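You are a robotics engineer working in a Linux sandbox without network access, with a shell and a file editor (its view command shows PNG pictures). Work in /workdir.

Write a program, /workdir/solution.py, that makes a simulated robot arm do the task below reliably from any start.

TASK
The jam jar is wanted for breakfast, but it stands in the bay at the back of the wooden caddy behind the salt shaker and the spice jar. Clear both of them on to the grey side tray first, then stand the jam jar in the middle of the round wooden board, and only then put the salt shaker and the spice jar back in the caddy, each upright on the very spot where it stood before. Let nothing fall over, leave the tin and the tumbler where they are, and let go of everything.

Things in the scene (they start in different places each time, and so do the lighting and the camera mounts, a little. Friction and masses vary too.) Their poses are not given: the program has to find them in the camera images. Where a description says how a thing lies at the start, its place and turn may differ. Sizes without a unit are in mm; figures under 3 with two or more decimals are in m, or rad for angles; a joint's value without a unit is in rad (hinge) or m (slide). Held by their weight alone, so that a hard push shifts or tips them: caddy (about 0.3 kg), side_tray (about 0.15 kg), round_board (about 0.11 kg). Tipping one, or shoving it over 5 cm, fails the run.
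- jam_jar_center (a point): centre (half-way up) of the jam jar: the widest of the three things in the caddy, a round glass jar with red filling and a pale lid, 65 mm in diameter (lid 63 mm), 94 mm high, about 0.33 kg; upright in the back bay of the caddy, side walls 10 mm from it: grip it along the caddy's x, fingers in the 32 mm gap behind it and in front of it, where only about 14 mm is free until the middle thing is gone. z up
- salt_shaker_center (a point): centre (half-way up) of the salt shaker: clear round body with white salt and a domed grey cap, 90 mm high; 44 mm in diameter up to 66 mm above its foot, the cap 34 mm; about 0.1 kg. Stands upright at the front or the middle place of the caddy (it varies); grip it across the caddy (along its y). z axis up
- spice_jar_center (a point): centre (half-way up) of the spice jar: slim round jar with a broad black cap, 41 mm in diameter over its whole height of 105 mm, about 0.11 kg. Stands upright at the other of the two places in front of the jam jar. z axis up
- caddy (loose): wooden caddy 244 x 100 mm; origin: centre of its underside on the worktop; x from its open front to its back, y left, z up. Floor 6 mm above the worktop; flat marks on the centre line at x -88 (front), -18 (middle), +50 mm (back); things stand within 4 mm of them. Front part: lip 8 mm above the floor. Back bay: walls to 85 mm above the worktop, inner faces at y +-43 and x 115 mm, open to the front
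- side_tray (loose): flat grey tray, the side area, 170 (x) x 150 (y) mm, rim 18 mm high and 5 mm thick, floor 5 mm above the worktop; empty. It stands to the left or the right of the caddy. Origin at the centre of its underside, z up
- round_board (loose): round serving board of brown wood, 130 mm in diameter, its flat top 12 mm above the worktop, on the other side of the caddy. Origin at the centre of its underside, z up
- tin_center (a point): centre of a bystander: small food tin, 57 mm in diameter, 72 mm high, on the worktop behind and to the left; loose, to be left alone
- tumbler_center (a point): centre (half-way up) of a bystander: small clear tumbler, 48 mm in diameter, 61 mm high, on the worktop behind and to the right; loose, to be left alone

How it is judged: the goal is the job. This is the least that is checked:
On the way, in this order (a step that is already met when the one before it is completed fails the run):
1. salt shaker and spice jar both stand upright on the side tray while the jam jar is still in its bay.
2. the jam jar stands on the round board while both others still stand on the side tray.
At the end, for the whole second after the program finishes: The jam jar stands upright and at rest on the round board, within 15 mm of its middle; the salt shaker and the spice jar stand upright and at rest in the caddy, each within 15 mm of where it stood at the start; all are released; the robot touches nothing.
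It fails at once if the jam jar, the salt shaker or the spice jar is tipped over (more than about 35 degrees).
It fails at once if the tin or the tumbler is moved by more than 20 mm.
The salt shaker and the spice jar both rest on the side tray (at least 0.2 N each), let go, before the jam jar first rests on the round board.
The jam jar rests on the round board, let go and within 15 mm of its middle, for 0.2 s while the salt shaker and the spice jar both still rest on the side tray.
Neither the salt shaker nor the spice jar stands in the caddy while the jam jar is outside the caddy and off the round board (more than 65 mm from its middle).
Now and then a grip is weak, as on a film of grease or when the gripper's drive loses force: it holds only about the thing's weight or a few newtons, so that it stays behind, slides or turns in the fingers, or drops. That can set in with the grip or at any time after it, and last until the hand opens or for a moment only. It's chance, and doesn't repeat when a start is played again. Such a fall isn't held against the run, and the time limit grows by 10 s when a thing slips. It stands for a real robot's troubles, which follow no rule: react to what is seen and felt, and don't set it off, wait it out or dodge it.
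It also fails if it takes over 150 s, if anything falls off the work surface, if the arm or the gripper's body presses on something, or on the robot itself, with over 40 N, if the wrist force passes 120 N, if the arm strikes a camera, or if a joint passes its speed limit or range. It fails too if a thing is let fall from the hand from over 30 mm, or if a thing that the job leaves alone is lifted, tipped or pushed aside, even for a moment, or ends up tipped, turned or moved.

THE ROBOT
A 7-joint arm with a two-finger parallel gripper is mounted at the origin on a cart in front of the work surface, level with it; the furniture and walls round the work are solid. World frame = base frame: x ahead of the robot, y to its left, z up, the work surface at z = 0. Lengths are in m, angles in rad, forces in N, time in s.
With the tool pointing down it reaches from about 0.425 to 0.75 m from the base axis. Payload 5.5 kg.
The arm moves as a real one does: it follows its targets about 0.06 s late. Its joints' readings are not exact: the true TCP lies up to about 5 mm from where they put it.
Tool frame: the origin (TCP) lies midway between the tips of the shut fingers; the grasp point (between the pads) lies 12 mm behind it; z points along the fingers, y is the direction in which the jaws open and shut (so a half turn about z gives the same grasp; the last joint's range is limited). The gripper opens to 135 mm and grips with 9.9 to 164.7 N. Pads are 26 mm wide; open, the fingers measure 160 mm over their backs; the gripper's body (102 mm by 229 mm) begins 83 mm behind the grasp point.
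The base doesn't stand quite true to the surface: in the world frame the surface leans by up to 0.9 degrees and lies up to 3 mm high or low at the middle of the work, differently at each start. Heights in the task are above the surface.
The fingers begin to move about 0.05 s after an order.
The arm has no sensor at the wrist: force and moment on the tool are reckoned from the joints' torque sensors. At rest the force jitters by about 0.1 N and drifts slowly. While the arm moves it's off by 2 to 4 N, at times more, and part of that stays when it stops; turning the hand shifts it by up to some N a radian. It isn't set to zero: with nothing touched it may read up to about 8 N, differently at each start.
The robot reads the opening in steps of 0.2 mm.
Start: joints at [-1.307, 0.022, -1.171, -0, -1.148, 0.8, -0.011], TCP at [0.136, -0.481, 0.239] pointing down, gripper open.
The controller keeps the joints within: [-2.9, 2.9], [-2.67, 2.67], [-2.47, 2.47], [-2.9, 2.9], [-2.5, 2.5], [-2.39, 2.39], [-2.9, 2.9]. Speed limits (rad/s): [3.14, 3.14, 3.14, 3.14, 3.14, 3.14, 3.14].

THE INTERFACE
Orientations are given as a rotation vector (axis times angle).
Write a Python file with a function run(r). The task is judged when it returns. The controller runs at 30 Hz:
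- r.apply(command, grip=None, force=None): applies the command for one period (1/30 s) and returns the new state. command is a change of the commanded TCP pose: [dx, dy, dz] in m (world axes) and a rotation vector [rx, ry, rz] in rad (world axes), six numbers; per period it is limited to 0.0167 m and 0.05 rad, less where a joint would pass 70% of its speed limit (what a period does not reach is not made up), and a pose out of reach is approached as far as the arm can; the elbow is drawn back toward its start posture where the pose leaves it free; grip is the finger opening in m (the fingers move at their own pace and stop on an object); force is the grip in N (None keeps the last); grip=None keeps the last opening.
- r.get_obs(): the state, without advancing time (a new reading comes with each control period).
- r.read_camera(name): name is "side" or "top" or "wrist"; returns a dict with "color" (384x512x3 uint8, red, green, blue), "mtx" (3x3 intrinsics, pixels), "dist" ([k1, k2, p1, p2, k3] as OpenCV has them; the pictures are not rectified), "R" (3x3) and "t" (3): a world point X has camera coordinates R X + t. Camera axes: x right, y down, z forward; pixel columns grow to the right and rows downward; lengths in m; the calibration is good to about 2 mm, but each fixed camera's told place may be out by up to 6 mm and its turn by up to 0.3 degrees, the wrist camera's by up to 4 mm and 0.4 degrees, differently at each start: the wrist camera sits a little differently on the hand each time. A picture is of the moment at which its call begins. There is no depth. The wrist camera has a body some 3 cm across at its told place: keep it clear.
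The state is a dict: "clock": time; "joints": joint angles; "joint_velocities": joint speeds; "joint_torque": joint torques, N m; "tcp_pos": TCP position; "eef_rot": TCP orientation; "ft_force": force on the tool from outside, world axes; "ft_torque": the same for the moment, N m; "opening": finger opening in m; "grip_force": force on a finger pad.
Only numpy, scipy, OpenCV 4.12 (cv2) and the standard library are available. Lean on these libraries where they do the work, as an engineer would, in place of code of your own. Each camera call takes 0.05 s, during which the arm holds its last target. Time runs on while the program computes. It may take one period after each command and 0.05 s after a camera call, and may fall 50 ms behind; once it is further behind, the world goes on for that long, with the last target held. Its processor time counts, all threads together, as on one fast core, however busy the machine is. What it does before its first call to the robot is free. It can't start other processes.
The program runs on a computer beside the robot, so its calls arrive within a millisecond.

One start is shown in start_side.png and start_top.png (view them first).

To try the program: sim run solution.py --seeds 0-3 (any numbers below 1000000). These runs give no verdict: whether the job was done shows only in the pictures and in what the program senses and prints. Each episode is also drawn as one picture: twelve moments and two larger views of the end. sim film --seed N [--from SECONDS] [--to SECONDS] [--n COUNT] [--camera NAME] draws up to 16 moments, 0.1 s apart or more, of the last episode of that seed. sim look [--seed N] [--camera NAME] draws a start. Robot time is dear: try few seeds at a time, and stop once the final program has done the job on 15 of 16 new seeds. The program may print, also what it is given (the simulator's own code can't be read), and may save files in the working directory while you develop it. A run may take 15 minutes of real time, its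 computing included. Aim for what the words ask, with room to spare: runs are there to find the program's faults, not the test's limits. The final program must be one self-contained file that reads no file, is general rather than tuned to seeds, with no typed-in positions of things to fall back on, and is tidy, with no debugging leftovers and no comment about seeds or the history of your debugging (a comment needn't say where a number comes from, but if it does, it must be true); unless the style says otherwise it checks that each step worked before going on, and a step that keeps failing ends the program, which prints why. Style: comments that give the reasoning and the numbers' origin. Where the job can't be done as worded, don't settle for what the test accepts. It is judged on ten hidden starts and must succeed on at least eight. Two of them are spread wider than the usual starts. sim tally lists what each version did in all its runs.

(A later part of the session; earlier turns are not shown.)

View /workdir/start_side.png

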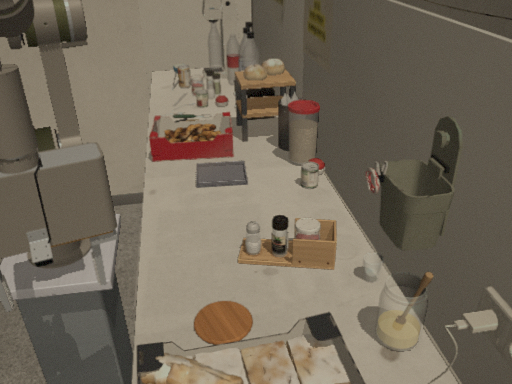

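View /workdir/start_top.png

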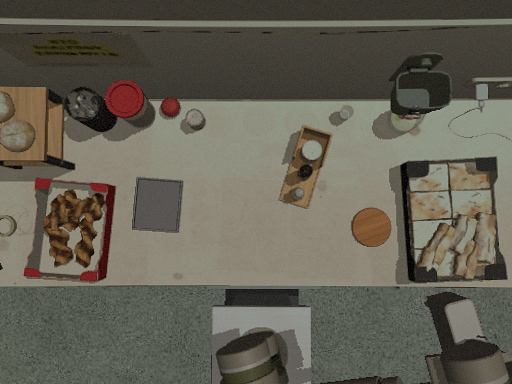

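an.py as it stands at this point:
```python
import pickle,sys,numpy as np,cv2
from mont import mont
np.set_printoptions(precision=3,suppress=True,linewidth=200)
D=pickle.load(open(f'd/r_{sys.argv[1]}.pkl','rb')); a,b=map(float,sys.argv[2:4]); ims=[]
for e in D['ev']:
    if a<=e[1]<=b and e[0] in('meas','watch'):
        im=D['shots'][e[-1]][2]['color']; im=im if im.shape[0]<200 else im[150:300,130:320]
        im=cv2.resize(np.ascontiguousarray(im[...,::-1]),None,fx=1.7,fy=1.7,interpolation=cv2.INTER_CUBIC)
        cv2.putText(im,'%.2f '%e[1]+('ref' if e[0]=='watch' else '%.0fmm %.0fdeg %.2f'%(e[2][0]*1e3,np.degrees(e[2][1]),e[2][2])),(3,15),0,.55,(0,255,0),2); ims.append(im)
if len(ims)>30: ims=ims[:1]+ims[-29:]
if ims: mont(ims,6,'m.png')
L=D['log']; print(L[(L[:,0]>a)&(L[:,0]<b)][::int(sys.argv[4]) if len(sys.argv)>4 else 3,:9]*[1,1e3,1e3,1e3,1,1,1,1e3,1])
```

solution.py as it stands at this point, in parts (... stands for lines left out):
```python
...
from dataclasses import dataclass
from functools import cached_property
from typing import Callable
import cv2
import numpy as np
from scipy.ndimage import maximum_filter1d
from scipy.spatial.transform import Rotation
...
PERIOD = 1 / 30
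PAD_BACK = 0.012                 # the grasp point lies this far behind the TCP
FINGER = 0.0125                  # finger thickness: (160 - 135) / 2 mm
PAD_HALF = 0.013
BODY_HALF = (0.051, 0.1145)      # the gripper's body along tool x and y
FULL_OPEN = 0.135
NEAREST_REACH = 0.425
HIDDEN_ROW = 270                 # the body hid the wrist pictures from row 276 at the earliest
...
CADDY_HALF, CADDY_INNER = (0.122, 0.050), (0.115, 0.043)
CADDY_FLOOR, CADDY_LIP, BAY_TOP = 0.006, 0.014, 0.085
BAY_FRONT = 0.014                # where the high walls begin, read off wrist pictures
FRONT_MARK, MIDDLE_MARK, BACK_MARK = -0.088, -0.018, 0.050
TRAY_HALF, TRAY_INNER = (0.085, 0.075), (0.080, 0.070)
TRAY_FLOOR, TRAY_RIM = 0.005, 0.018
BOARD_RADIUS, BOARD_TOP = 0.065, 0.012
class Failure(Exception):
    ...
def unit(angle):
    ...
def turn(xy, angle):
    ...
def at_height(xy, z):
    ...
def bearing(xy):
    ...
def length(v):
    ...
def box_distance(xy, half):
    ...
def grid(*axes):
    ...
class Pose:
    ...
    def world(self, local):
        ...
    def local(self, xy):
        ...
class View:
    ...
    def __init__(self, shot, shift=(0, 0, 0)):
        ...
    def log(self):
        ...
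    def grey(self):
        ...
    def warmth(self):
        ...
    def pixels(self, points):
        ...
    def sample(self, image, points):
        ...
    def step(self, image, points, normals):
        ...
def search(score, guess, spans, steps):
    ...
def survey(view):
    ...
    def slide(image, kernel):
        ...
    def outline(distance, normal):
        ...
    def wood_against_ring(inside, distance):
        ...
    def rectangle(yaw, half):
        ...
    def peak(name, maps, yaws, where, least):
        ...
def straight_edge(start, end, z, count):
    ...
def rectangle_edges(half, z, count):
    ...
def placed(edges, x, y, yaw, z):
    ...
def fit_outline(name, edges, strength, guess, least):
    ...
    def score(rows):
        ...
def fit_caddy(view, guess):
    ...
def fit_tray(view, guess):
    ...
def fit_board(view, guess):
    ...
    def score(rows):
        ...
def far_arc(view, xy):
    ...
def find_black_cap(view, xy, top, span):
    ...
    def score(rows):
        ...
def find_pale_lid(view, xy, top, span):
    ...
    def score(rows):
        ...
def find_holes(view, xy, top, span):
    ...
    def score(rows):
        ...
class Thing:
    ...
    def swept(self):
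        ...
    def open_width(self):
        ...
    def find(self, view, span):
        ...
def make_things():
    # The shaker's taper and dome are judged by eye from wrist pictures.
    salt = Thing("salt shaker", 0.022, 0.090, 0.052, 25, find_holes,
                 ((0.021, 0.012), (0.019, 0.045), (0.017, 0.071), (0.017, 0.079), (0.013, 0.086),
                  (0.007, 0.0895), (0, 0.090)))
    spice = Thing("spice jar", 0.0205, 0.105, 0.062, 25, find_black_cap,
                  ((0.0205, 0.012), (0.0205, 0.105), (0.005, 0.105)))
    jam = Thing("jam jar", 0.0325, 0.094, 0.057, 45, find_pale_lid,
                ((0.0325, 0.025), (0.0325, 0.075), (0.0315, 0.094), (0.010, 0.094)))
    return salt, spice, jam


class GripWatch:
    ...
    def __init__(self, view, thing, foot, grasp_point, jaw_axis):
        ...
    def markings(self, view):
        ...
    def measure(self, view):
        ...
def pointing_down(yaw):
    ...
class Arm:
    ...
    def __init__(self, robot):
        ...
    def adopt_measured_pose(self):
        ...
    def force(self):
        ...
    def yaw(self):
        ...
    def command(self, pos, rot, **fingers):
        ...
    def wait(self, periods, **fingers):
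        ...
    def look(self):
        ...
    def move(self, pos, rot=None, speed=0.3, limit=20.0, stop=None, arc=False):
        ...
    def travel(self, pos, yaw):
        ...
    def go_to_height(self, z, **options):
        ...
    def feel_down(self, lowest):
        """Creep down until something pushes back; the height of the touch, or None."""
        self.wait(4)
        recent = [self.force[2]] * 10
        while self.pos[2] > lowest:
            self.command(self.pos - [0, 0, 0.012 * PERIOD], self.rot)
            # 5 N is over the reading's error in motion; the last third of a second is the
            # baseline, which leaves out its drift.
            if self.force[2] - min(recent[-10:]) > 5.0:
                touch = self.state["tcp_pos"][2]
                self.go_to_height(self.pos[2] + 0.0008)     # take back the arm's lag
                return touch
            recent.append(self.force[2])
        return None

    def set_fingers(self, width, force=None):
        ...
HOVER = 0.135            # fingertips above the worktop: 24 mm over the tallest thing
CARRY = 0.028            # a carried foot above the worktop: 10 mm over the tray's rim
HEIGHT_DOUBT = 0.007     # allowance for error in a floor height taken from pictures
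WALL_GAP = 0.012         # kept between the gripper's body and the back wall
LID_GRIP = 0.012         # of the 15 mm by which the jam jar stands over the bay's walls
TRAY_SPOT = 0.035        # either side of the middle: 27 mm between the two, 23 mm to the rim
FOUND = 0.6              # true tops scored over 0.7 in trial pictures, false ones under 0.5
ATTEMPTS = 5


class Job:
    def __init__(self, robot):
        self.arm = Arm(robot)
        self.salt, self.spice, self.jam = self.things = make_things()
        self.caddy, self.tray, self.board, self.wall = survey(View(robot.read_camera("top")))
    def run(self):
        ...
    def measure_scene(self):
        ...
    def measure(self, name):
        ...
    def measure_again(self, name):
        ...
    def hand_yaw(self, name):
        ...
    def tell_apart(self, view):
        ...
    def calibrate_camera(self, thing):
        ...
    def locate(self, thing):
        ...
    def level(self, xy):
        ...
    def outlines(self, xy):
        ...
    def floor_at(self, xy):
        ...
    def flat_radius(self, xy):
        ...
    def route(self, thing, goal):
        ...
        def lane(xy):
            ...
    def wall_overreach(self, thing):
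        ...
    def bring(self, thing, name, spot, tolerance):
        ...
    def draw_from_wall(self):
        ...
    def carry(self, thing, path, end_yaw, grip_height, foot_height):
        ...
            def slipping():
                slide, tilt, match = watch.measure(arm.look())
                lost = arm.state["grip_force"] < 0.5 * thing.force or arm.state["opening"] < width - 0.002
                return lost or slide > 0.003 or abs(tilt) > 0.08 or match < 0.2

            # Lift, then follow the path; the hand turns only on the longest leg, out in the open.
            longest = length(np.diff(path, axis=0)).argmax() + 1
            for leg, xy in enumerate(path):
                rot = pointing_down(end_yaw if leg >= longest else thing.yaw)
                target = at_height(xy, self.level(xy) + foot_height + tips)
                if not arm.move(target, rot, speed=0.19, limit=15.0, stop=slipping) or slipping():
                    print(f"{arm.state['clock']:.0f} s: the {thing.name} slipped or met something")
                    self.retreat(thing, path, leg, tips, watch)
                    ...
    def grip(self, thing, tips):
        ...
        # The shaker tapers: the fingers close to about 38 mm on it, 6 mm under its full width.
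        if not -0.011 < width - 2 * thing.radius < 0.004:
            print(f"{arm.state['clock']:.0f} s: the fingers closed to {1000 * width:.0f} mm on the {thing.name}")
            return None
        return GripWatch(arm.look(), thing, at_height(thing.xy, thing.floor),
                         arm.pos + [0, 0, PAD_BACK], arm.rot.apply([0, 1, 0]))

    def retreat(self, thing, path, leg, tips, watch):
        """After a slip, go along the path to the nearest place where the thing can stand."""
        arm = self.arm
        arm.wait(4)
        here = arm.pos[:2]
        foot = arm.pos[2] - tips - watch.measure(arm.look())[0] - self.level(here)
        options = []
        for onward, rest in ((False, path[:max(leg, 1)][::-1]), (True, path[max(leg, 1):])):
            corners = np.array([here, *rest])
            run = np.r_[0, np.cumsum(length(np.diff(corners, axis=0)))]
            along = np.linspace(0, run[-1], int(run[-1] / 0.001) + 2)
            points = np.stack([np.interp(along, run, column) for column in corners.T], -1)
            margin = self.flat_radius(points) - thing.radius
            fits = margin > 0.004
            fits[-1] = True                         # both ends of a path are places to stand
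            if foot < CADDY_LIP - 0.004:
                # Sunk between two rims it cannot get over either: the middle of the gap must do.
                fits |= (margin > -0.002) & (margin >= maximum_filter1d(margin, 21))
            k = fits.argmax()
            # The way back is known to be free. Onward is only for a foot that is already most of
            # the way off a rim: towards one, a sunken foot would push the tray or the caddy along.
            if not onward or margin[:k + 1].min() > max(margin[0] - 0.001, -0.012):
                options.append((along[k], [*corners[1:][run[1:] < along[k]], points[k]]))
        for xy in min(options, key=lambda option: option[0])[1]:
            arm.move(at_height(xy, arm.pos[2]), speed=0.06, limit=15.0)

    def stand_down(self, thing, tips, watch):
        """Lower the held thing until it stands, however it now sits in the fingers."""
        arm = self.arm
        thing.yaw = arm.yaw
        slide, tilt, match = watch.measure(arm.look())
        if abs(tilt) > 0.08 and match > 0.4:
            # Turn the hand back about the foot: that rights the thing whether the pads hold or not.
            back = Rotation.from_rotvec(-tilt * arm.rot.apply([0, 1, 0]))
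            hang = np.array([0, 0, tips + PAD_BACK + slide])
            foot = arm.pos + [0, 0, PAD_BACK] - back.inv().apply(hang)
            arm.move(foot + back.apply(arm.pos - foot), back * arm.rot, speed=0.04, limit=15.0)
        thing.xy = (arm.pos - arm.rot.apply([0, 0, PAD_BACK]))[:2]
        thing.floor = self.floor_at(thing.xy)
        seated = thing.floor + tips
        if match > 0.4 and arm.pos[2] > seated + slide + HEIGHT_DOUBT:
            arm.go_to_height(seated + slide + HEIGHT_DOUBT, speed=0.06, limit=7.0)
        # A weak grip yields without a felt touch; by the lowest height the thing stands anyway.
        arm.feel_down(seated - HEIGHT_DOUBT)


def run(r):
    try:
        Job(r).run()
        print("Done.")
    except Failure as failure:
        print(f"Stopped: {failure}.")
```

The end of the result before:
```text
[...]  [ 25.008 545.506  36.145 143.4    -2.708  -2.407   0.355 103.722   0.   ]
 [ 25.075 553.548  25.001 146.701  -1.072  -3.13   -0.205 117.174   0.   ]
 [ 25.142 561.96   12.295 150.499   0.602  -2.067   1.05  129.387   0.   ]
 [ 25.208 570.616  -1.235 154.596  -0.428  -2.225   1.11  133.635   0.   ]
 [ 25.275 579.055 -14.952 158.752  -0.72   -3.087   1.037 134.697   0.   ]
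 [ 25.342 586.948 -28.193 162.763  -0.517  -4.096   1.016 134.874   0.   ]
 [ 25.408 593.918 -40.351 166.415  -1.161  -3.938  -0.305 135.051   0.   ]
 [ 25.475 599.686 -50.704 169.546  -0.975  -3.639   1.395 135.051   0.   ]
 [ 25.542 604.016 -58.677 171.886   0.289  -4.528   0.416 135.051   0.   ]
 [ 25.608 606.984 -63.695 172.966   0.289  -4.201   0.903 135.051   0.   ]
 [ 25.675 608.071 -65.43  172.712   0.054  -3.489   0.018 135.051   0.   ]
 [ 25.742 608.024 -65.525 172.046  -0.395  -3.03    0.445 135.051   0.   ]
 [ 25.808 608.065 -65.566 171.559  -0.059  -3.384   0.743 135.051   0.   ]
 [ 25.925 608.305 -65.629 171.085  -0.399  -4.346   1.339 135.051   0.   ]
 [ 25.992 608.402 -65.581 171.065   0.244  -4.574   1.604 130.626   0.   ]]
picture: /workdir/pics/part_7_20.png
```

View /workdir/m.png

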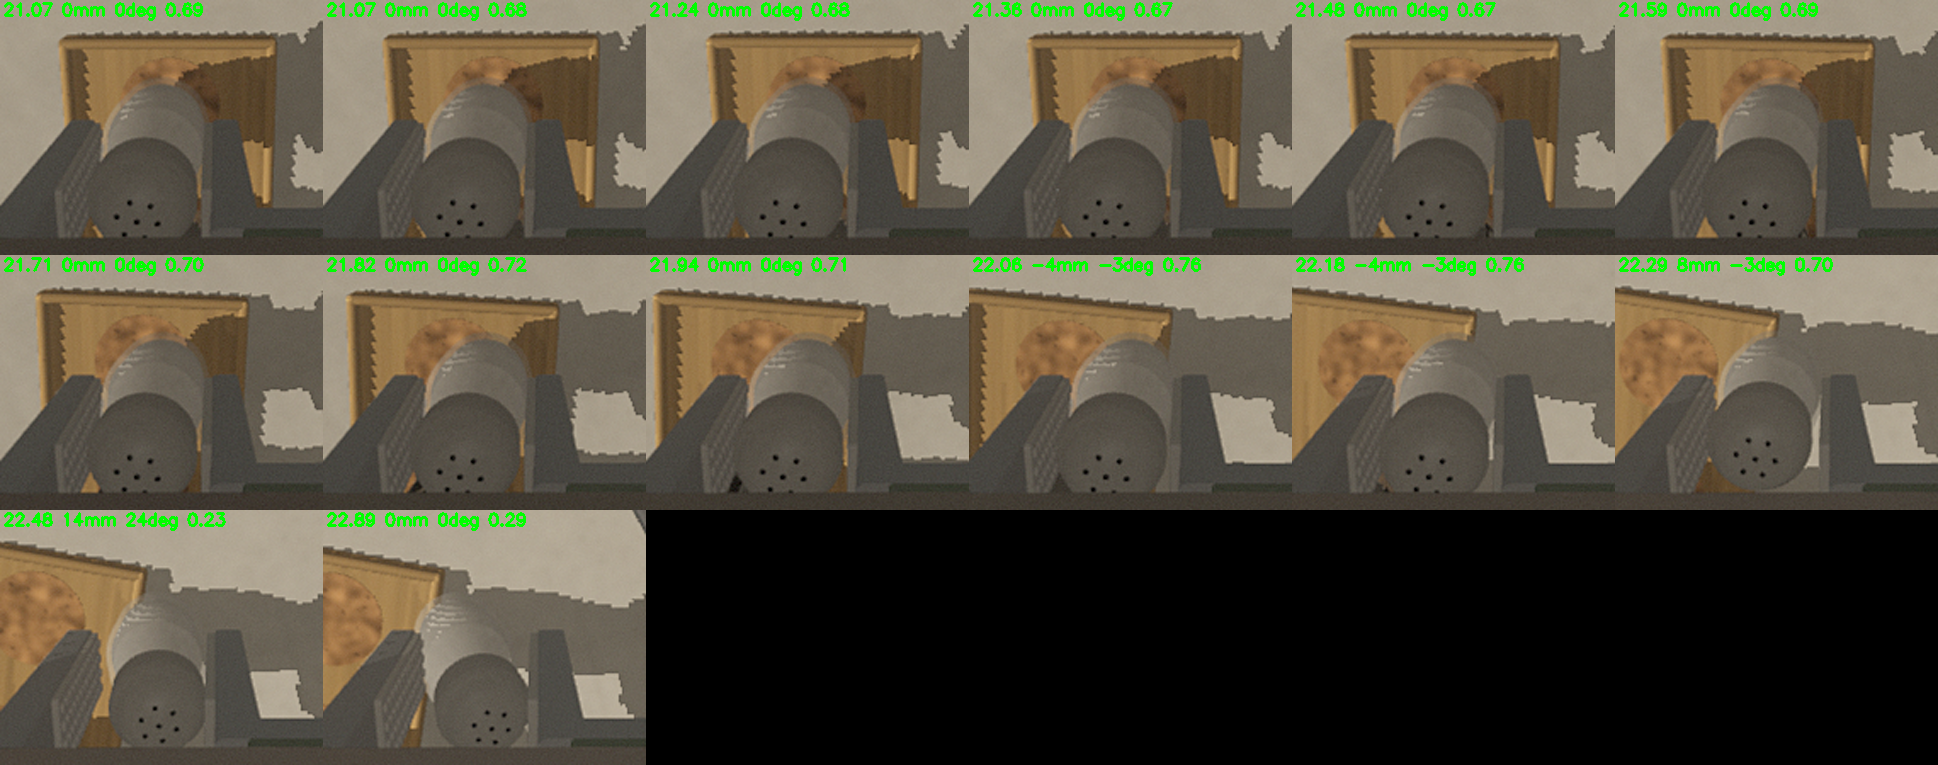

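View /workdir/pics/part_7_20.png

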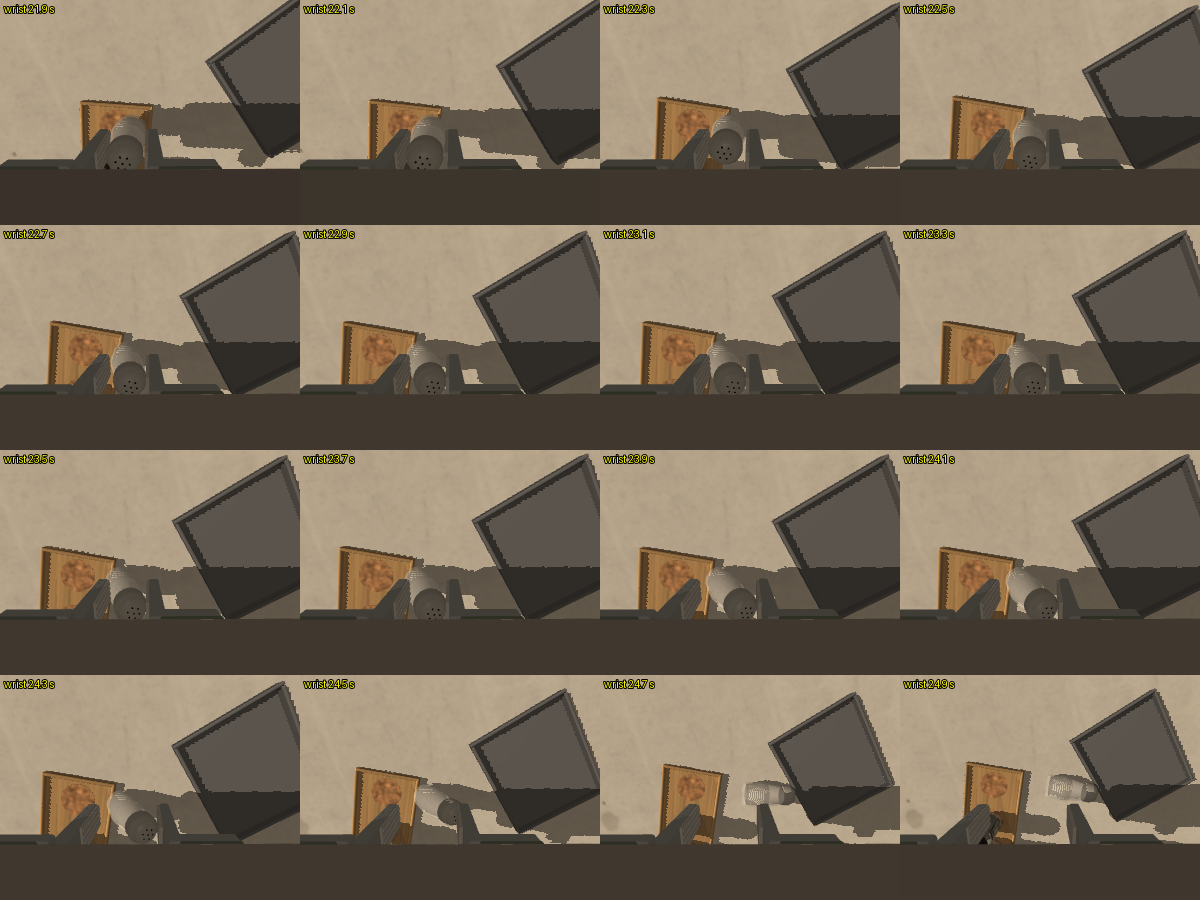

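```bash
cd /workdir; python3 - <<'E'
s=open('solution.py').read()
def rep(a,b):
    global s
    assert s.count(a)==1,a
    s=s.replace(a,b)
a=s.index("    def retreat("); b=s.index("    def stand_down(")
s=s[:a]+'''    def retreat(self, thing, path, leg, tips, watch):
        """After a slip, get the thing over a place where it can stand."""
        arm = self.arm
        arm.wait(4, force=2 * thing.force)          # squeeze while the arm comes to rest
        if leg == 0 or self.flat_radius(arm.pos[:2]) > thing.radius + 0.003:
            return
        # It is over a rim and may be resting on it. Try to raise it by what it has slid.
        slide, sunk = watch.measure(arm.look())[0], False
        if slide > 0.003:
            def stays_behind():
                return watch.measure(arm.look())[0] > slide + 0.003

            before = arm.pos[2]
            sunk = not arm.go_to_height(before + slide, speed=0.04, stop=stays_behind) or stays_behind()
            if sunk:
                # It will have to be slid along; held by its top alone it would tip on the way.
                arm.feel_down(before - slide)
        for xy in self.way_to_flat(thing, path, leg, sunk):
            arm.move(at_height(xy, arm.pos[2]), speed=0.05, limit=15.0)

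    def way_to_flat(self, thing, path, leg, sunk):
        """Corners of the shortest safe way along the path to a flat place."""
        options = []
        for onward, rest in ((False, path[:leg][::-1]), (True, path[leg:])):
            corners = np.array([self.arm.pos[:2], *rest])
            run = np.r_[0, np.cumsum(length(np.diff(corners, axis=0)))]
            along = np.linspace(0, run[-1], int(run[-1] / 0.001) + 2)
            points = np.stack([np.interp(along, run, column) for column in corners.T], -1)
            margin = self.flat_radius(points) - thing.radius
            fits = margin > 0.007
            fits[-1] = True                         # both ends of a path are places to stand
            if sunk:
                # It may be down between two rims; then the middle of the gap must do.
                fits |= (margin > 0) & (margin >= maximum_filter1d(margin, 21))
            k = fits.argmax()
            # The way back is known to be free. Onward is only for a foot that is already most of
            # the way off a rim: towards one, a sunken foot would push the tray or the caddy along.
            if not onward or margin[:k + 1].min() > max(margin[0] - 0.001, -0.012):
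                options.append((along[k], [*corners[1:][run[1:] < along[k]], points[k]]))
        return min(options, key=lambda option: option[0])[1]

'''+s[b:]
rep("((0.021, 0.012), (0.019, 0.045)","((0.020, 0.028), (0.019, 0.045)")
rep("self.retreat(thing, path, leg, tips, watch)","self.retreat(thing, path, leg, watch)")
rep("def retreat(self, thing, path, leg, tips, watch)","def retreat(self, thing, path, leg, watch)")
open('solution.py','w').write(s)
E
cat > tw.py <<'E'
from solution import *; import pickle,sys
T={t.name:t for t in make_things()}
for k in sys.argv[1:]:
    D=pickle.load(open(f'd/r_{k}.pkl','rb')); out=[]
    def V(i):
        c=dict(D['shots'][i][2])
        if c['color'].shape[0]<200: c['color']=cv2.copyMakeBorder(c['color'],150,84,130,192,cv2.BORDER_REPLICATE)
        return View(c)
    for e in D['ev']:
        if e[0]=='watch':
            v=V(e[-1]); v.eye=e[4]; w=GripWatch(v,T[e[2]],*e[3]); out.append((e[2],round(e[1]),[]))
        if e[0]=='meas':
            m=w.markings(V(e[-1]))@w.reference; bad=(w.moves[:,0]>.003)|(abs(w.moves[:,1])>.08)
            out[-1][2].append((m[w.unmoved],m[bad].max()-m[w.unmoved]))
    for n,t,a in out:
        a=np.array(a).reshape(-1,2)
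        if len(a): print(k,n,t,len(a),'min unmoved %.2f  worst lead of a slip %.2f'%(a[:,0].min(),a[:,1].max()))
E
python3 tw.py 1607 1307 297
```

```text
1607 spice jar 14 35 min unmoved 0.93  worst lead of a slip -0.47
1607 salt shaker 24 45 min unmoved 0.97  worst lead of a slip -0.13
1607 jam jar 36 56 min unmoved 0.69  worst lead of a slip -0.19
1607 salt shaker 49 45 min unmoved 0.95  worst lead of a slip -0.17
1607 spice jar 60 35 min unmoved 0.93  worst lead of a slip -0.48
1307 salt shaker 15 37 min unmoved 0.96  worst lead of a slip -0.27
1307 spice jar 25 45 min unmoved 0.87  worst lead of a slip -0.34
1307 jam jar 38 12 min unmoved 0.96  worst lead of a slip -0.17
1307 jam jar 45 3 min unmoved 0.49  worst lead of a slip -0.12
1307 jam jar 50 57 min unmoved 0.80  worst lead of a slip -0.33
1307 spice jar 63 45 min unmoved 0.88  worst lead of a slip -0.39
1307 salt shaker 74 37 min unmoved 0.95  worst lead of a slip -0.23
297 salt shaker 15 5 min unmoved -0.20  worst lead of a slip 1.08
297 salt shaker 20 18 min unmoved -0.20  worst lead of a slip 1.04
```

```bash
cd /workdir; cat > inj.py <<'E'

# ---------------- fault injection: slack fingers with normal-looking readings
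_apply=Rec.apply
def apply(s,c,grip=None,force=None):
    if not hasattr(s,'n'): s.n=-1; s.hold=False; s.slack=None
    if grip is not None:
        s.slack=None; s.hold=grip==0
        if s.hold and getattr(s,'last',1)!=0: s.n+=1; s.p0=s.o['tcp_pos'].copy(); s.fired=False
        s.last=grip
    if s.slack and s.o['clock']>s.until: s.slack=None; grip=0.0
    if s.hold and not s.fired and s.n<len(PLAN) and PLAN[s.n] is not None and s.o['grip_force']>20 and grip is None:
        d=s.o['tcp_pos']-s.p0; at,dur=PLAN[s.n]
        if (at==0 and c[2]>0) or (at>0 and np.hypot(*d[:2])>at):
            s.fired=True; s.until=s.o['clock']+dur; s.slack=(s.o['opening'],s.o['grip_force']); grip=s.o['opening']+0.0012; print('  inject %.2f'%s.o['clock'],PLAN[s.n])
    o=_apply(s,c,grip,force)
    if s.slack: o=dict(o); o['opening'],o['grip_force']=s.slack
    return o
Rec.apply=apply
E
(cat solution.py rec.py inj.py; echo "PLAN=[(0.035,0.2),None,(0.015,99),(0.05,99),None,(0.14,99),None]") > dev.py; sim run dev.py --seeds 20
```

```text
seed 20: ran (53.63 s, 1.19 s of it while the program computed)
  peaks (forces smoothed over 0.04 s; joint_speed as a share of its limit): {'wrist_N': 42.13, 'joint_speed': 0.54}
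  printed:
    t 11.5 cam [2.4 0.1 0. ] wall 0.832 ('caddy', array([599.5, -61.8]), -24.7, -0.4) ('tray', array([539. , 216.1]), 16.2, -2.1) ('board', array([ 440.3, -304.5]), 0.0, 4.0) [('salt shaker', array([-90.4,  -0.2])), ('spice jar', array([-19.3,   0.5]))]
      inject 16.43 (0.035, 0.2)
    17 s: the salt shaker slipped or met something
    30 s: the salt shaker stands on the tray, 0.3 mm from its spot
      inject 34.47 (0.015, 99)
    35 s: the spice jar slipped or met something
      inject 43.55 (0.05, 99)
    44 s: the spice jar slipped or met something
    Stopped: the spice jar is not seen standing where it should (score 0.25).
    find [('sal', 0.89), ('sal', 0.95), ('sal', 0.87), ('sal', 0.85), ('sal', 0.95), ('spi', 0.91), ('spi', 0.95), ('spi', 0.07), ('spi', 0.25), ('spi', 0.25), ('spi', 0.25)]
    touch [0.6, -0.1, None, None, 14.4]
    min match [['sal', 0.83], ['sal', 0.63], ['spi', 0.68], ['spi', 0.44]]
    saved 297
seed 20 drawn, picture: /workdir/pics/film_11_20.png
1 run
```

```bash
cd /workdir; python3 an.py 297 43.3 48.5 3; sim film --seed 20 --from 43.4 --to 47.9 --n 16 --camera wrist
```

View /workdir/m.png

View /workdir/pics/part_8_20.png

```text
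[[ 43.317 551.979 -11.     78.34   -0.595  -6.801   0.222  40.356  24.998]
 [ 43.467 549.738   0.842  78.004   0.944  -7.352  -1.255  40.356  24.998]
 [ 43.667 546.083  18.607  77.85    0.206  -8.375   0.527  41.241   0.041]
 [ 43.817 543.711  30.012  77.834  -0.325  -4.007  -0.058  41.595   0.395]
 [ 43.967 543.755  30.06   77.816  -0.328  -4.51    0.297  41.595   0.385]
 [ 44.117 543.735  30.089  77.811  -0.133  -4.501   0.343  41.595   0.382]
 [ 44.317 543.537  30.078  79.282  -0.595  -4.601  -0.465  41.595   0.108]
 [ 44.467 543.953  30.061  84.011  -1.055  -6.249  -0.606  41.595   0.05 ]
 [ 44.617 544.159  30.113  86.83   -0.833  -4.014   0.957  41.595   0.042]
 [ 44.717 544.063  30.068  86.982  -1.252  -3.911   0.978  41.595   0.046]
 [ 44.817 544.067  30.091  86.987  -1.221  -4.186   0.937  41.595   0.045]
 [ 44.917 544.078  30.083  86.996  -1.366  -4.167   1.245  41.595   0.044]
 [ 45.017 544.045  30.083  86.981  -1.443  -4.259   1.328  41.595   0.043]
 [ 45.117 542.84   30.027  85.773  -1.117  -5.082   2.211  41.595   0.059]
 [ 45.217 541.863  29.99   83.874  -0.091  -3.696   2.541  41.595   0.086]
 [ 45.317 543.324  29.988  82.417  -0.992  -5.433   1.685  41.595   0.102]
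 [ 45.417 543.836  29.636  81.094  -0.895  -4.362   1.999  41.595   0.09 ]
 [ 45.517 544.211  29.434  79.886  -0.859  -4.001   1.549  41.595   0.091]
 [ 45.617 544.078  29.385  77.775   0.039  -4.335   1.086  41.595   0.079]
 [ 45.717 543.956  29.384  75.909  -0.146  -4.485   0.972  41.595   0.071]
 [ 45.817 543.926  29.372  74.285   0.236  -3.896   0.987  41.595   0.074]
 [ 45.917 543.862  29.392  72.872   1.094  -5.588   0.79   41.595   0.163]
 [ 46.017 543.911  29.377  71.601   0.467  -3.762   1.96   41.595   0.373]
 [ 46.117 543.945  29.354  70.392  -0.147  -4.739   2.086  41.595   0.697]
 [ 46.217 544.017  29.359  69.231  -0.734  -4.422   3.313  41.595   1.124]
 [ 46.317 544.037  29.382  68.083  -1.296  -4.305   5.287  41.595   1.645]
 [ 46.417 544.154  29.36   66.981  -1.97   -6.197   6.108  41.595   2.251]
 [ 46.517 544.174  29.348  65.816  -1.511  -6.631   7.572  41.595   2.909]
 [ 46.617 544.057  29.349  65.394  -1.396  -6.199   8.912  41.595   2.883]
 [ 46.717 543.905  30.322  64.987  -1.052  -9.326  13.945  41.595   6.147]
 [ 46.817 543.607  33.904  64.566  -0.279 -10.044  20.122  41.772  10.106]
 [ 46.967 543.299  37.974  64.107   0.001  -7.984  29.324  41.772  14.331]
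 [ 47.067 543.67   38.115  63.822   0.128  -6.825  38.438  41.949  17.01 ]
 [ 47.167 543.775  38.159  63.812  -0.093  -6.643  39.182  41.949  16.931]
 [ 47.267 544.16   38.195  63.641   0.341  -5.484  43.896  41.949  18.548]
 [ 47.367 542.929  38.131  62.245  -0.827  -5.478   0.843  46.374   0.111]
 [ 47.467 541.697  38.308  61.098  -1.449  -5.749   2.632  57.171   0.078]
 [ 47.567 541.415  39.385  60.92   -0.437  -5.02    2.602  58.764   0.077]
 [ 47.667 541.338  40.358  60.899  -1.136  -4.925   3.609  58.941   0.079]
 [ 47.767 541.814  41.101  63.651   0.517  -4.582  -1.904  58.941   0.085]
 [ 47.867 540.97   41.476  78.773   0.078  -4.951  -1.876  58.941   0.081]
 [ 47.967 541.425  41.735  98.767  -1.602  -4.744  -0.852  58.941   0.086]
 [ 48.067 542.066  41.882 116.809  -1.541  -5.085   1.303  58.941   0.   ]
 [ 48.167 541.895  41.831 130.067  -0.251  -4.689   0.324  58.941   0.   ]
 [ 48.267 541.882  41.852 134.899  -2.211  -5.238   0.515  59.826   0.   ]
 [ 48.367 543.06   41.362 138.031  -3.025  -3.45   -0.098  74.517   0.   ]
 [ 48.467 548.312  32.408 142.473  -3.704  -1.574  -0.416  93.987   0.   ]]
picture: /workdir/pics/part_8_20.png
```

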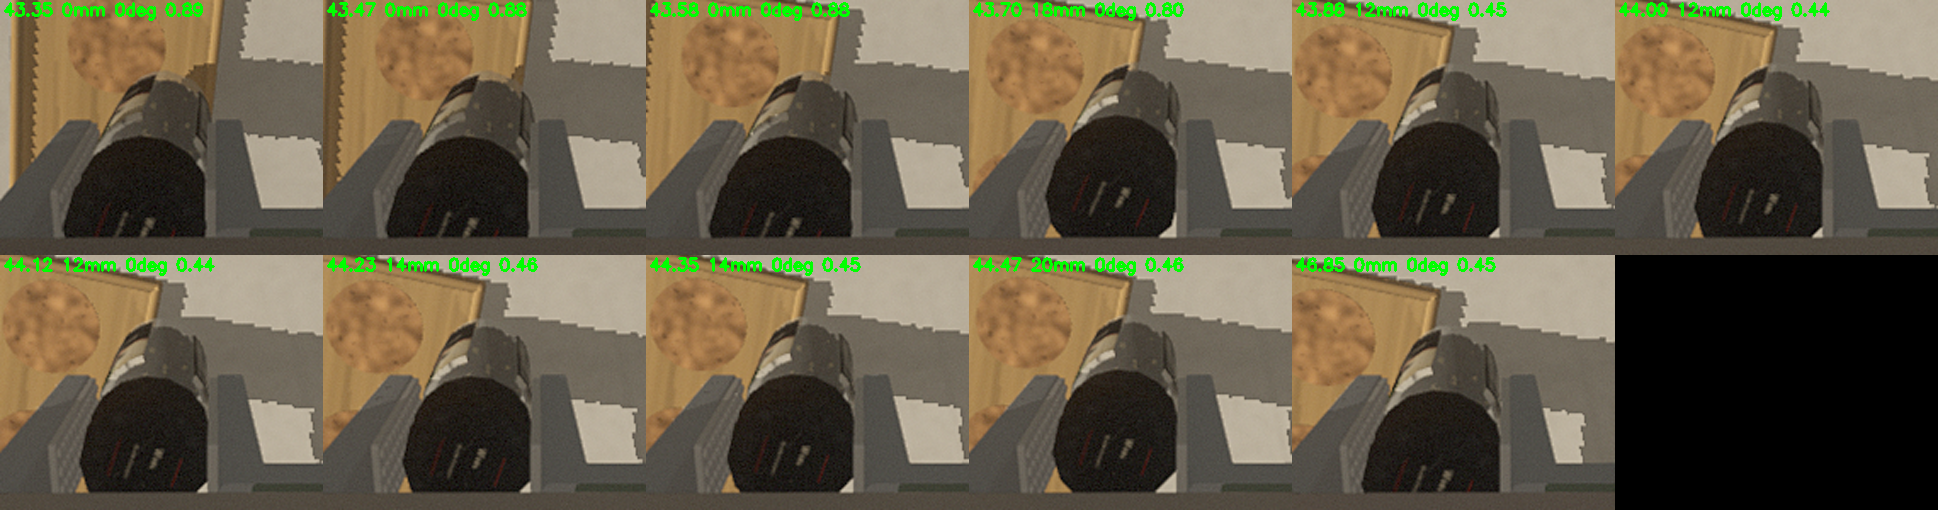

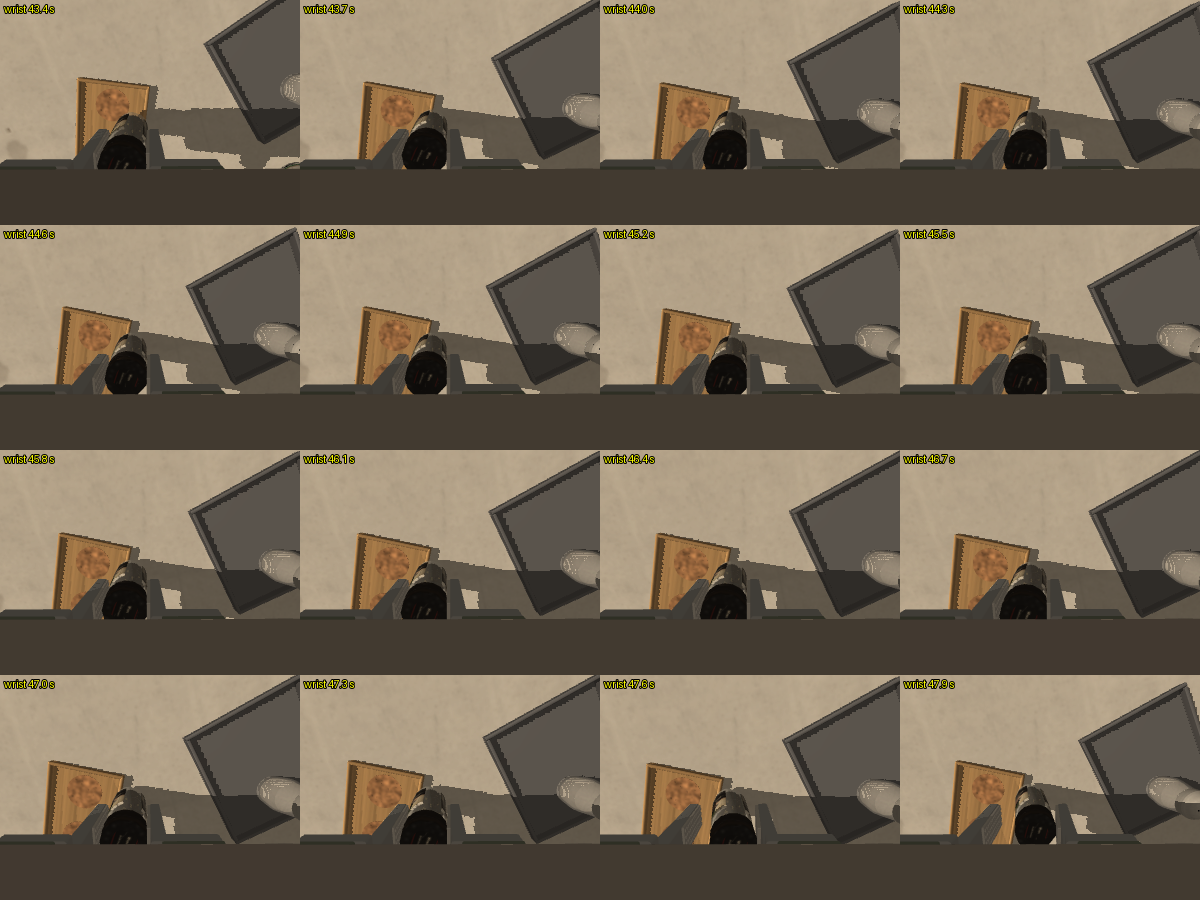

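```bash
cd /workdir; python3 - <<'E'
s=open('solution.py').read()
def rep(a,b):
    global s
    assert s.count(a)==1,a
    s=s.replace(a,b)
rep('''            # 5 N is over the reading's error in motion; the last third of a second is the
            # baseline, which leaves out its drift.
            if self.force[2] - min(recent[-10:]) > 5.0:
''','''            # The reading errs by up to 4 N in motion. A hard touch passes 5 N within a third of
            # a second; a soft one is caught at 7 N over the start.
            if self.force[2] > min(min(recent[-10:]) + 5.0, recent[0] + 7.0):
''')
rep('''                arm.feel_down(before - slide)
''','''                arm.feel_down(before - slide)
                arm.go_to_height(arm.pos[2] + 0.003)        # so that it does not press on the rim
''')
a=s.index("    def stand_down("); b=s.index("def run(r):")
s=s[:a]+'''    def set_upright(self, tips, watch):
        """If the thing has turned in the fingers, turn the hand back about the thing's foot.

        That rights it whether the pads hold it or not.
        """
        arm = self.arm
        slide, tilt, match = watch.measure(arm.look())
        if abs(tilt) > TILT_LIMIT and match > GOOD_MATCH:
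            back = Rotation.from_rotvec(-tilt * arm.rot.apply([0, 1, 0]))
            foot = arm.pos + [0, 0, PAD_BACK] - back.inv().apply([0, 0, tips + PAD_BACK + slide])
            arm.move(foot + back.apply(arm.pos - foot), back * arm.rot, speed=0.04, limit=15.0)

    def lower(self, thing, tips, watch):
        """Lower the held thing until it stands; returns how far over the floor its foot ended."""
        arm = self.arm
        thing.xy = (arm.pos - arm.rot.apply([0, 0, PAD_BACK]))[:2]
        thing.floor = self.floor_at(thing.xy)
        seated = thing.floor + tips
        slide, _, match = watch.measure(arm.look())
        if match > GOOD_MATCH and arm.pos[2] > seated + slide + HEIGHT_DOUBT:
            arm.go_to_height(seated + slide + HEIGHT_DOUBT, speed=0.06, limit=7.0)
        # A weak grip yields without a felt touch; by the lowest height the thing stands anyway.
        arm.feel_down(seated - HEIGHT_DOUBT)
        return arm.pos[2] - seated - watch.measure(arm.look())[0]

    def stand_down(self, thing, tips, watch):
        """Stand the held thing on the floor under the hand, clear of any rim."""
        arm = self.arm
        thing.yaw = arm.yaw
        self.set_upright(tips, watch)
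        for _ in range(3):
            # The lowest rim is 8 mm high; well away from rims, a high foot is only a measuring error.
            if self.lower(thing, tips, watch) < 0.0065 or self.flat_radius(thing.xy) > thing.radius + 0.025:
                return
            print(f"{arm.state['clock']:.0f} s: the {thing.name} seems to rest on a rim")
            steps = 0.008 * unit(np.arange(16) * np.pi / 8)
            away = steps[self.flat_radius(thing.xy + steps).argmax()]
            arm.go_to_height(arm.pos[2] + 0.003)
            arm.move(arm.pos + [*away, 0], speed=0.04, limit=15.0)
        self.lower(thing, tips, watch)


'''+s[b:]
rep("return lost or slide > 0.003 or abs(tilt) > 0.08 or match < 0.2","return lost or slide > SLIDE_LIMIT or abs(tilt) > TILT_LIMIT or match < GOOD_MATCH / 2")
rep("        if slide > 0.003:","        if slide > SLIDE_LIMIT:")
rep("[0] > slide + 0.003","[0] > slide + SLIDE_LIMIT")
rep("ATTEMPTS = 5\n","""SLIDE_LIMIT, TILT_LIMIT = 0.003, 0.08    # in the fingers: between one and two steps of the grip watch
GOOD_MATCH = 0.4         # well-held things matched by 0.5 or more in trial pictures
ATTEMPTS = 5
""")
open('solution.py','w').write(s)
E
(cat solution.py rec.py inj.py; echo "PLAN=[None,(0.05,99),None,(0.14,99),None,(0.26,99),None,None]") > dev.py; sim run dev.py --seeds 20
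```

```text
seed 20: ran (101.16 s, 0.74 s of it while the program computed)
  peaks (forces smoothed over 0.04 s; joint_speed as a share of its limit): {'wrist_N': 12.62, 'joint_speed': 0.54}
  printed:
    t 11.4 cam [2.4 0.1 0. ] wall 0.832 ('caddy', array([599.5, -61.9]), -24.7, -0.4) ('tray', array([538.9, 216.1]), 16.3, -2.1) ('board', array([ 440.3, -304.5]), 0.0, 4.0) [('salt shaker', array([-90.4,  -0.2])), ('spice jar', array([-19.2,   0.5]))]
    22 s: the salt shaker stands on the tray, 0.5 mm from its spot
      inject 27.24 (0.05, 99)
    27 s: the spice jar slipped or met something
    45 s: the spice jar stands on the tray, 0.6 mm from its spot
      inject 53.74 (0.14, 99)
    54 s: the jam jar slipped or met something
    66 s: the jam jar stands on the board, 0.5 mm from its spot
      inject 74.88 (0.26, 99)
    75 s: the spice jar slipped or met something
    87 s: the spice jar stands on the caddy, 0.9 mm from its spot
    97 s: the salt shaker stands on the caddy, 0.3 mm from its spot
    Done.
    find [('sal', 0.88), ('sal', 0.94), ('sal', 0.88), ('sal', 0.94), ('spi', 0.91), ('spi', 0.99), ('spi', 0.97), ('jam', 0.88), ('jam', 0.7), ('jam', 0.69), ('spi', 0.97), ('spi', 0.92), ('spi', 0.89), ('sal', 0.95), ('sal', 0.88), ('spi', 0.89), ('jam', 0.7)]
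    touch [-0.2, None, None, -0.3, None, -1.0, None, 0.5, 0.7]
    min match [['sal', 0.7], ['spi', 0.51], ['spi', 0.8], ['jam', 0.13], ['jam', 0.77], ['spi', 0.31], ['spi', 0.89], ['sal', 0.7]]
    saved 297
seed 20 drawn, picture: /workdir/pics/film_12_20.png
1 run
```

View /workdir/pics/film_12_20.png

```bash
cd /workdir; sed -i 's/^FOUND = 0.6 .*/FOUND = 0.52             # true tops scored 0.69 or more in trial pictures, false ones under 0.5/' solution.py; cat solution.py rec.py > dev.py; sim run dev.py --seeds 4-5;  sim run dev.py --seeds 10;  sim run dev.py --seeds 12
```

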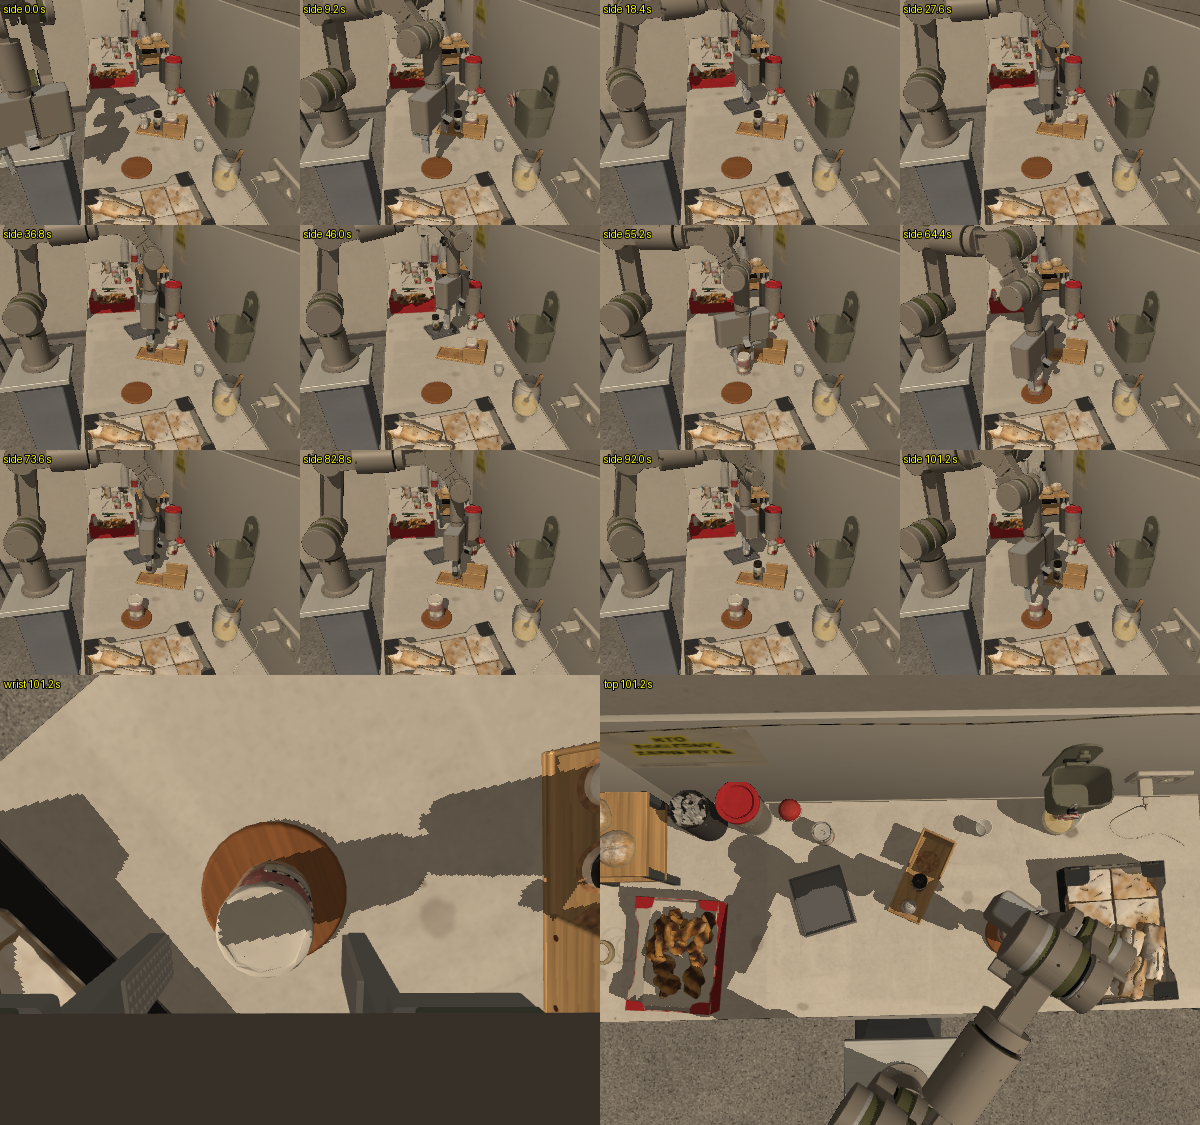

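```text
seed 4: ran (38.69 s, 0.71 s of it while the program computed)
  peaks (forces smoothed over 0.04 s; joint_speed as a share of its limit): {'wrist_N': 35.15, 'joint_speed': 0.54}
  printed:
    t 10.8 cam [2.4 0.4 0. ] wall 0.826 ('caddy', array([665.2, -26. ]), -15.1, -5.6) ('tray', array([ 629.6, -189.6]), -9.9, -4.4) ('board', array([596. , 259.3]), 0.0, -3.5) [('salt shaker', array([-83.4,  -1.3])), ('spice jar', array([-15.5,   1.3]))]
    21 s: the salt shaker stands on the tray, 0.8 mm from its spot
    31 s: the spice jar stands on the tray, 0.2 mm from its spot
    36 s: the jam jar slipped or met something
    Stopped: the hand is caught over the jam jar.
    find [('sal', 0.93), ('sal', 0.92), ('sal', 0.93), ('sal', 0.94), ('spi', 0.97), ('spi', 0.99), ('jam', 0.89)]
    touch [-1.7, -0.0, 9.4, -3.2]
    min match [['sal', 0.98], ['spi', 0.94], ['jam', 0.87]]
    saved 1877
seed 5: ran (84.18 s, 0.77 s of it while the program computed)
  peaks (forces smoothed over 0.04 s; joint_speed as a share of its limit): {'wrist_N': 56.74, 'joint_speed': 0.56}
  printed:
    t 11.9 cam [-0.3 -0.6  0. ] wall 0.834 ('caddy', array([634.6,  38.5]), -5.2, -7.1) ('tray', array([364.8, 339.1]), -14.3, -11.1) ('board', array([ 531.5, -265.2]), 0.0, -9.0) [('spice jar', array([-85.4,  -1.5])), ('salt shaker', array([-17.7,   0.9]))]
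    21 s: the spice jar seems to rest on a rim
    24 s: the spice jar stands on the tray, 0.9 mm from its spot
    36 s: the salt shaker seems to rest on a rim
    39 s: the salt shaker stands on the tray, 8.4 mm from its spot
    52 s: the jam jar stands on the board, 0.8 mm from its spot
    68 s: the salt shaker stands on the caddy, 3.6 mm from its spot
    80 s: the spice jar stands on the caddy, 4.9 mm from its spot
    Done.
    find [('spi', 1.0), ('spi', 1.0), ('spi', 1.0), ('spi', 0.97), ('spi', 0.97), ('sal', 0.96), ('sal', 0.94), ('jam', 0.95), ('jam', 0.98), ('sal', 0.95), ('sal', 0.96), ('spi', 0.97), ('spi', 1.0), ('sal', 0.97), ('jam', 0.98)]
    touch [8.1, 8.0, 8.8, 8.4, -0.9, None, None]
    min match [['spi', 0.88], ['sal', 0.93], ['jam', 0.92], ['sal', 0.98], ['spi', 0.86]]
    saved 1772
seed 4 drawn, picture: /workdir/pics/film_14_4.png
seed 5 drawn, picture: /workdir/pics/film_14_5.png
2 run
seed 10: ran (88.13 s, 0.77 s of it while the program computed)
  peaks (forces smoothed over 0.04 s; joint_speed as a share of its limit): {'wrist_N': 13.48, 'joint_speed': 0.55}
  printed:
    t 12.5 cam [5.3 3.1 0. ] wall 0.827 ('caddy', array([662.1,  72.9]), 8.2, -6.0) ('tray', array([ 468.4, -249.7]), 11.5, -4.4) ('board', array([478.5, 330.8]), 0.0, 0.0) [('salt shaker', array([-83.5,  -2.7])), ('spice jar', array([-15.6,  -1.9]))]
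    24 s: the salt shaker stands on the tray, 0.8 mm from its spot
    37 s: the spice jar stands on the tray, 0.6 mm from its spot
    59 s: the jam jar stands on the board, 0.5 mm from its spot
    73 s: the spice jar stands on the caddy, 0.5 mm from its spot
    84 s: the salt shaker stands on the caddy, 1.2 mm from its spot
    Done.
    find [('sal', 0.95), ('sal', 0.95), ('sal', 0.97), ('sal', 0.95), ('sal', 0.96), ('spi', 1.0), ('spi', 0.99), ('jam', 0.99), ('jam', 0.98), ('jam', 0.75), ('jam', 0.53), ('spi', 0.99), ('spi', 1.0), ('sal', 0.95), ('sal', 0.95), ('spi', 1.0), ('jam', 0.54)]
    touch [-2.2, -0.3, 8.5, 2.5, -1.3, 1.1, 2.6]
    min match [['sal', 0.97], ['spi', 0.92], ['jam', 0.94], ['jam', 0.74], ['spi', 0.92], ['sal', 0.98]]
    saved 616
seed 10 drawn, picture: /workdir/pics/film_15_10.png
1 run
seed 12: ran (81.09 s, 0.81 s of it while the program computed)
  peaks (forces smoothed over 0.04 s; joint_speed as a share of its limit): {'wrist_N': 53.71, 'joint_speed': 0.55}
  printed:
    t 12.2 cam [1.2 0.8 0. ] wall 0.826 ('caddy', array([476. , 182.5]), 15.7, -1.9) ('tray', array([ 431.9, -196.2]), -12.1, -8.5) ('board', array([316., 364.]), 0.0, -2.0) [('salt shaker', array([-85.3,  -0.7])), ('spice jar', array([-16.8,   2.9]))]
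    24 s: the salt shaker stands on the tray, 3.5 mm from its spot
    35 s: the spice jar seems to rest on a rim
    37 s: the spice jar stands on the tray, 9.1 mm from its spot
    50 s: the jam jar stands on the board, 1.9 mm from its spot
    65 s: the spice jar stands on the caddy, 4.3 mm from its spot
    77 s: the salt shaker stands on the caddy, 3.2 mm from its spot
    Done.
    find [('sal', 0.97), ('sal', 0.97), ('sal', 0.96), ('sal', 0.93), ('spi', 0.98), ('spi', 0.98), ('jam', 0.99), ('jam', 0.71), ('spi', 0.99), ('spi', 0.99), ('sal', 0.94), ('sal', 0.96), ('spi', 1.0), ('jam', 0.71)]
    touch [9.9, 9.3, 8.7, -2.3, None, None]
    min match [['sal', 0.98], ['spi', 0.84], ['jam', 0.94], ['spi', 0.91], ['sal', 0.96]]
    saved 818
seed 12 drawn, picture: /workdir/pics/film_16_12.png
1 run
```

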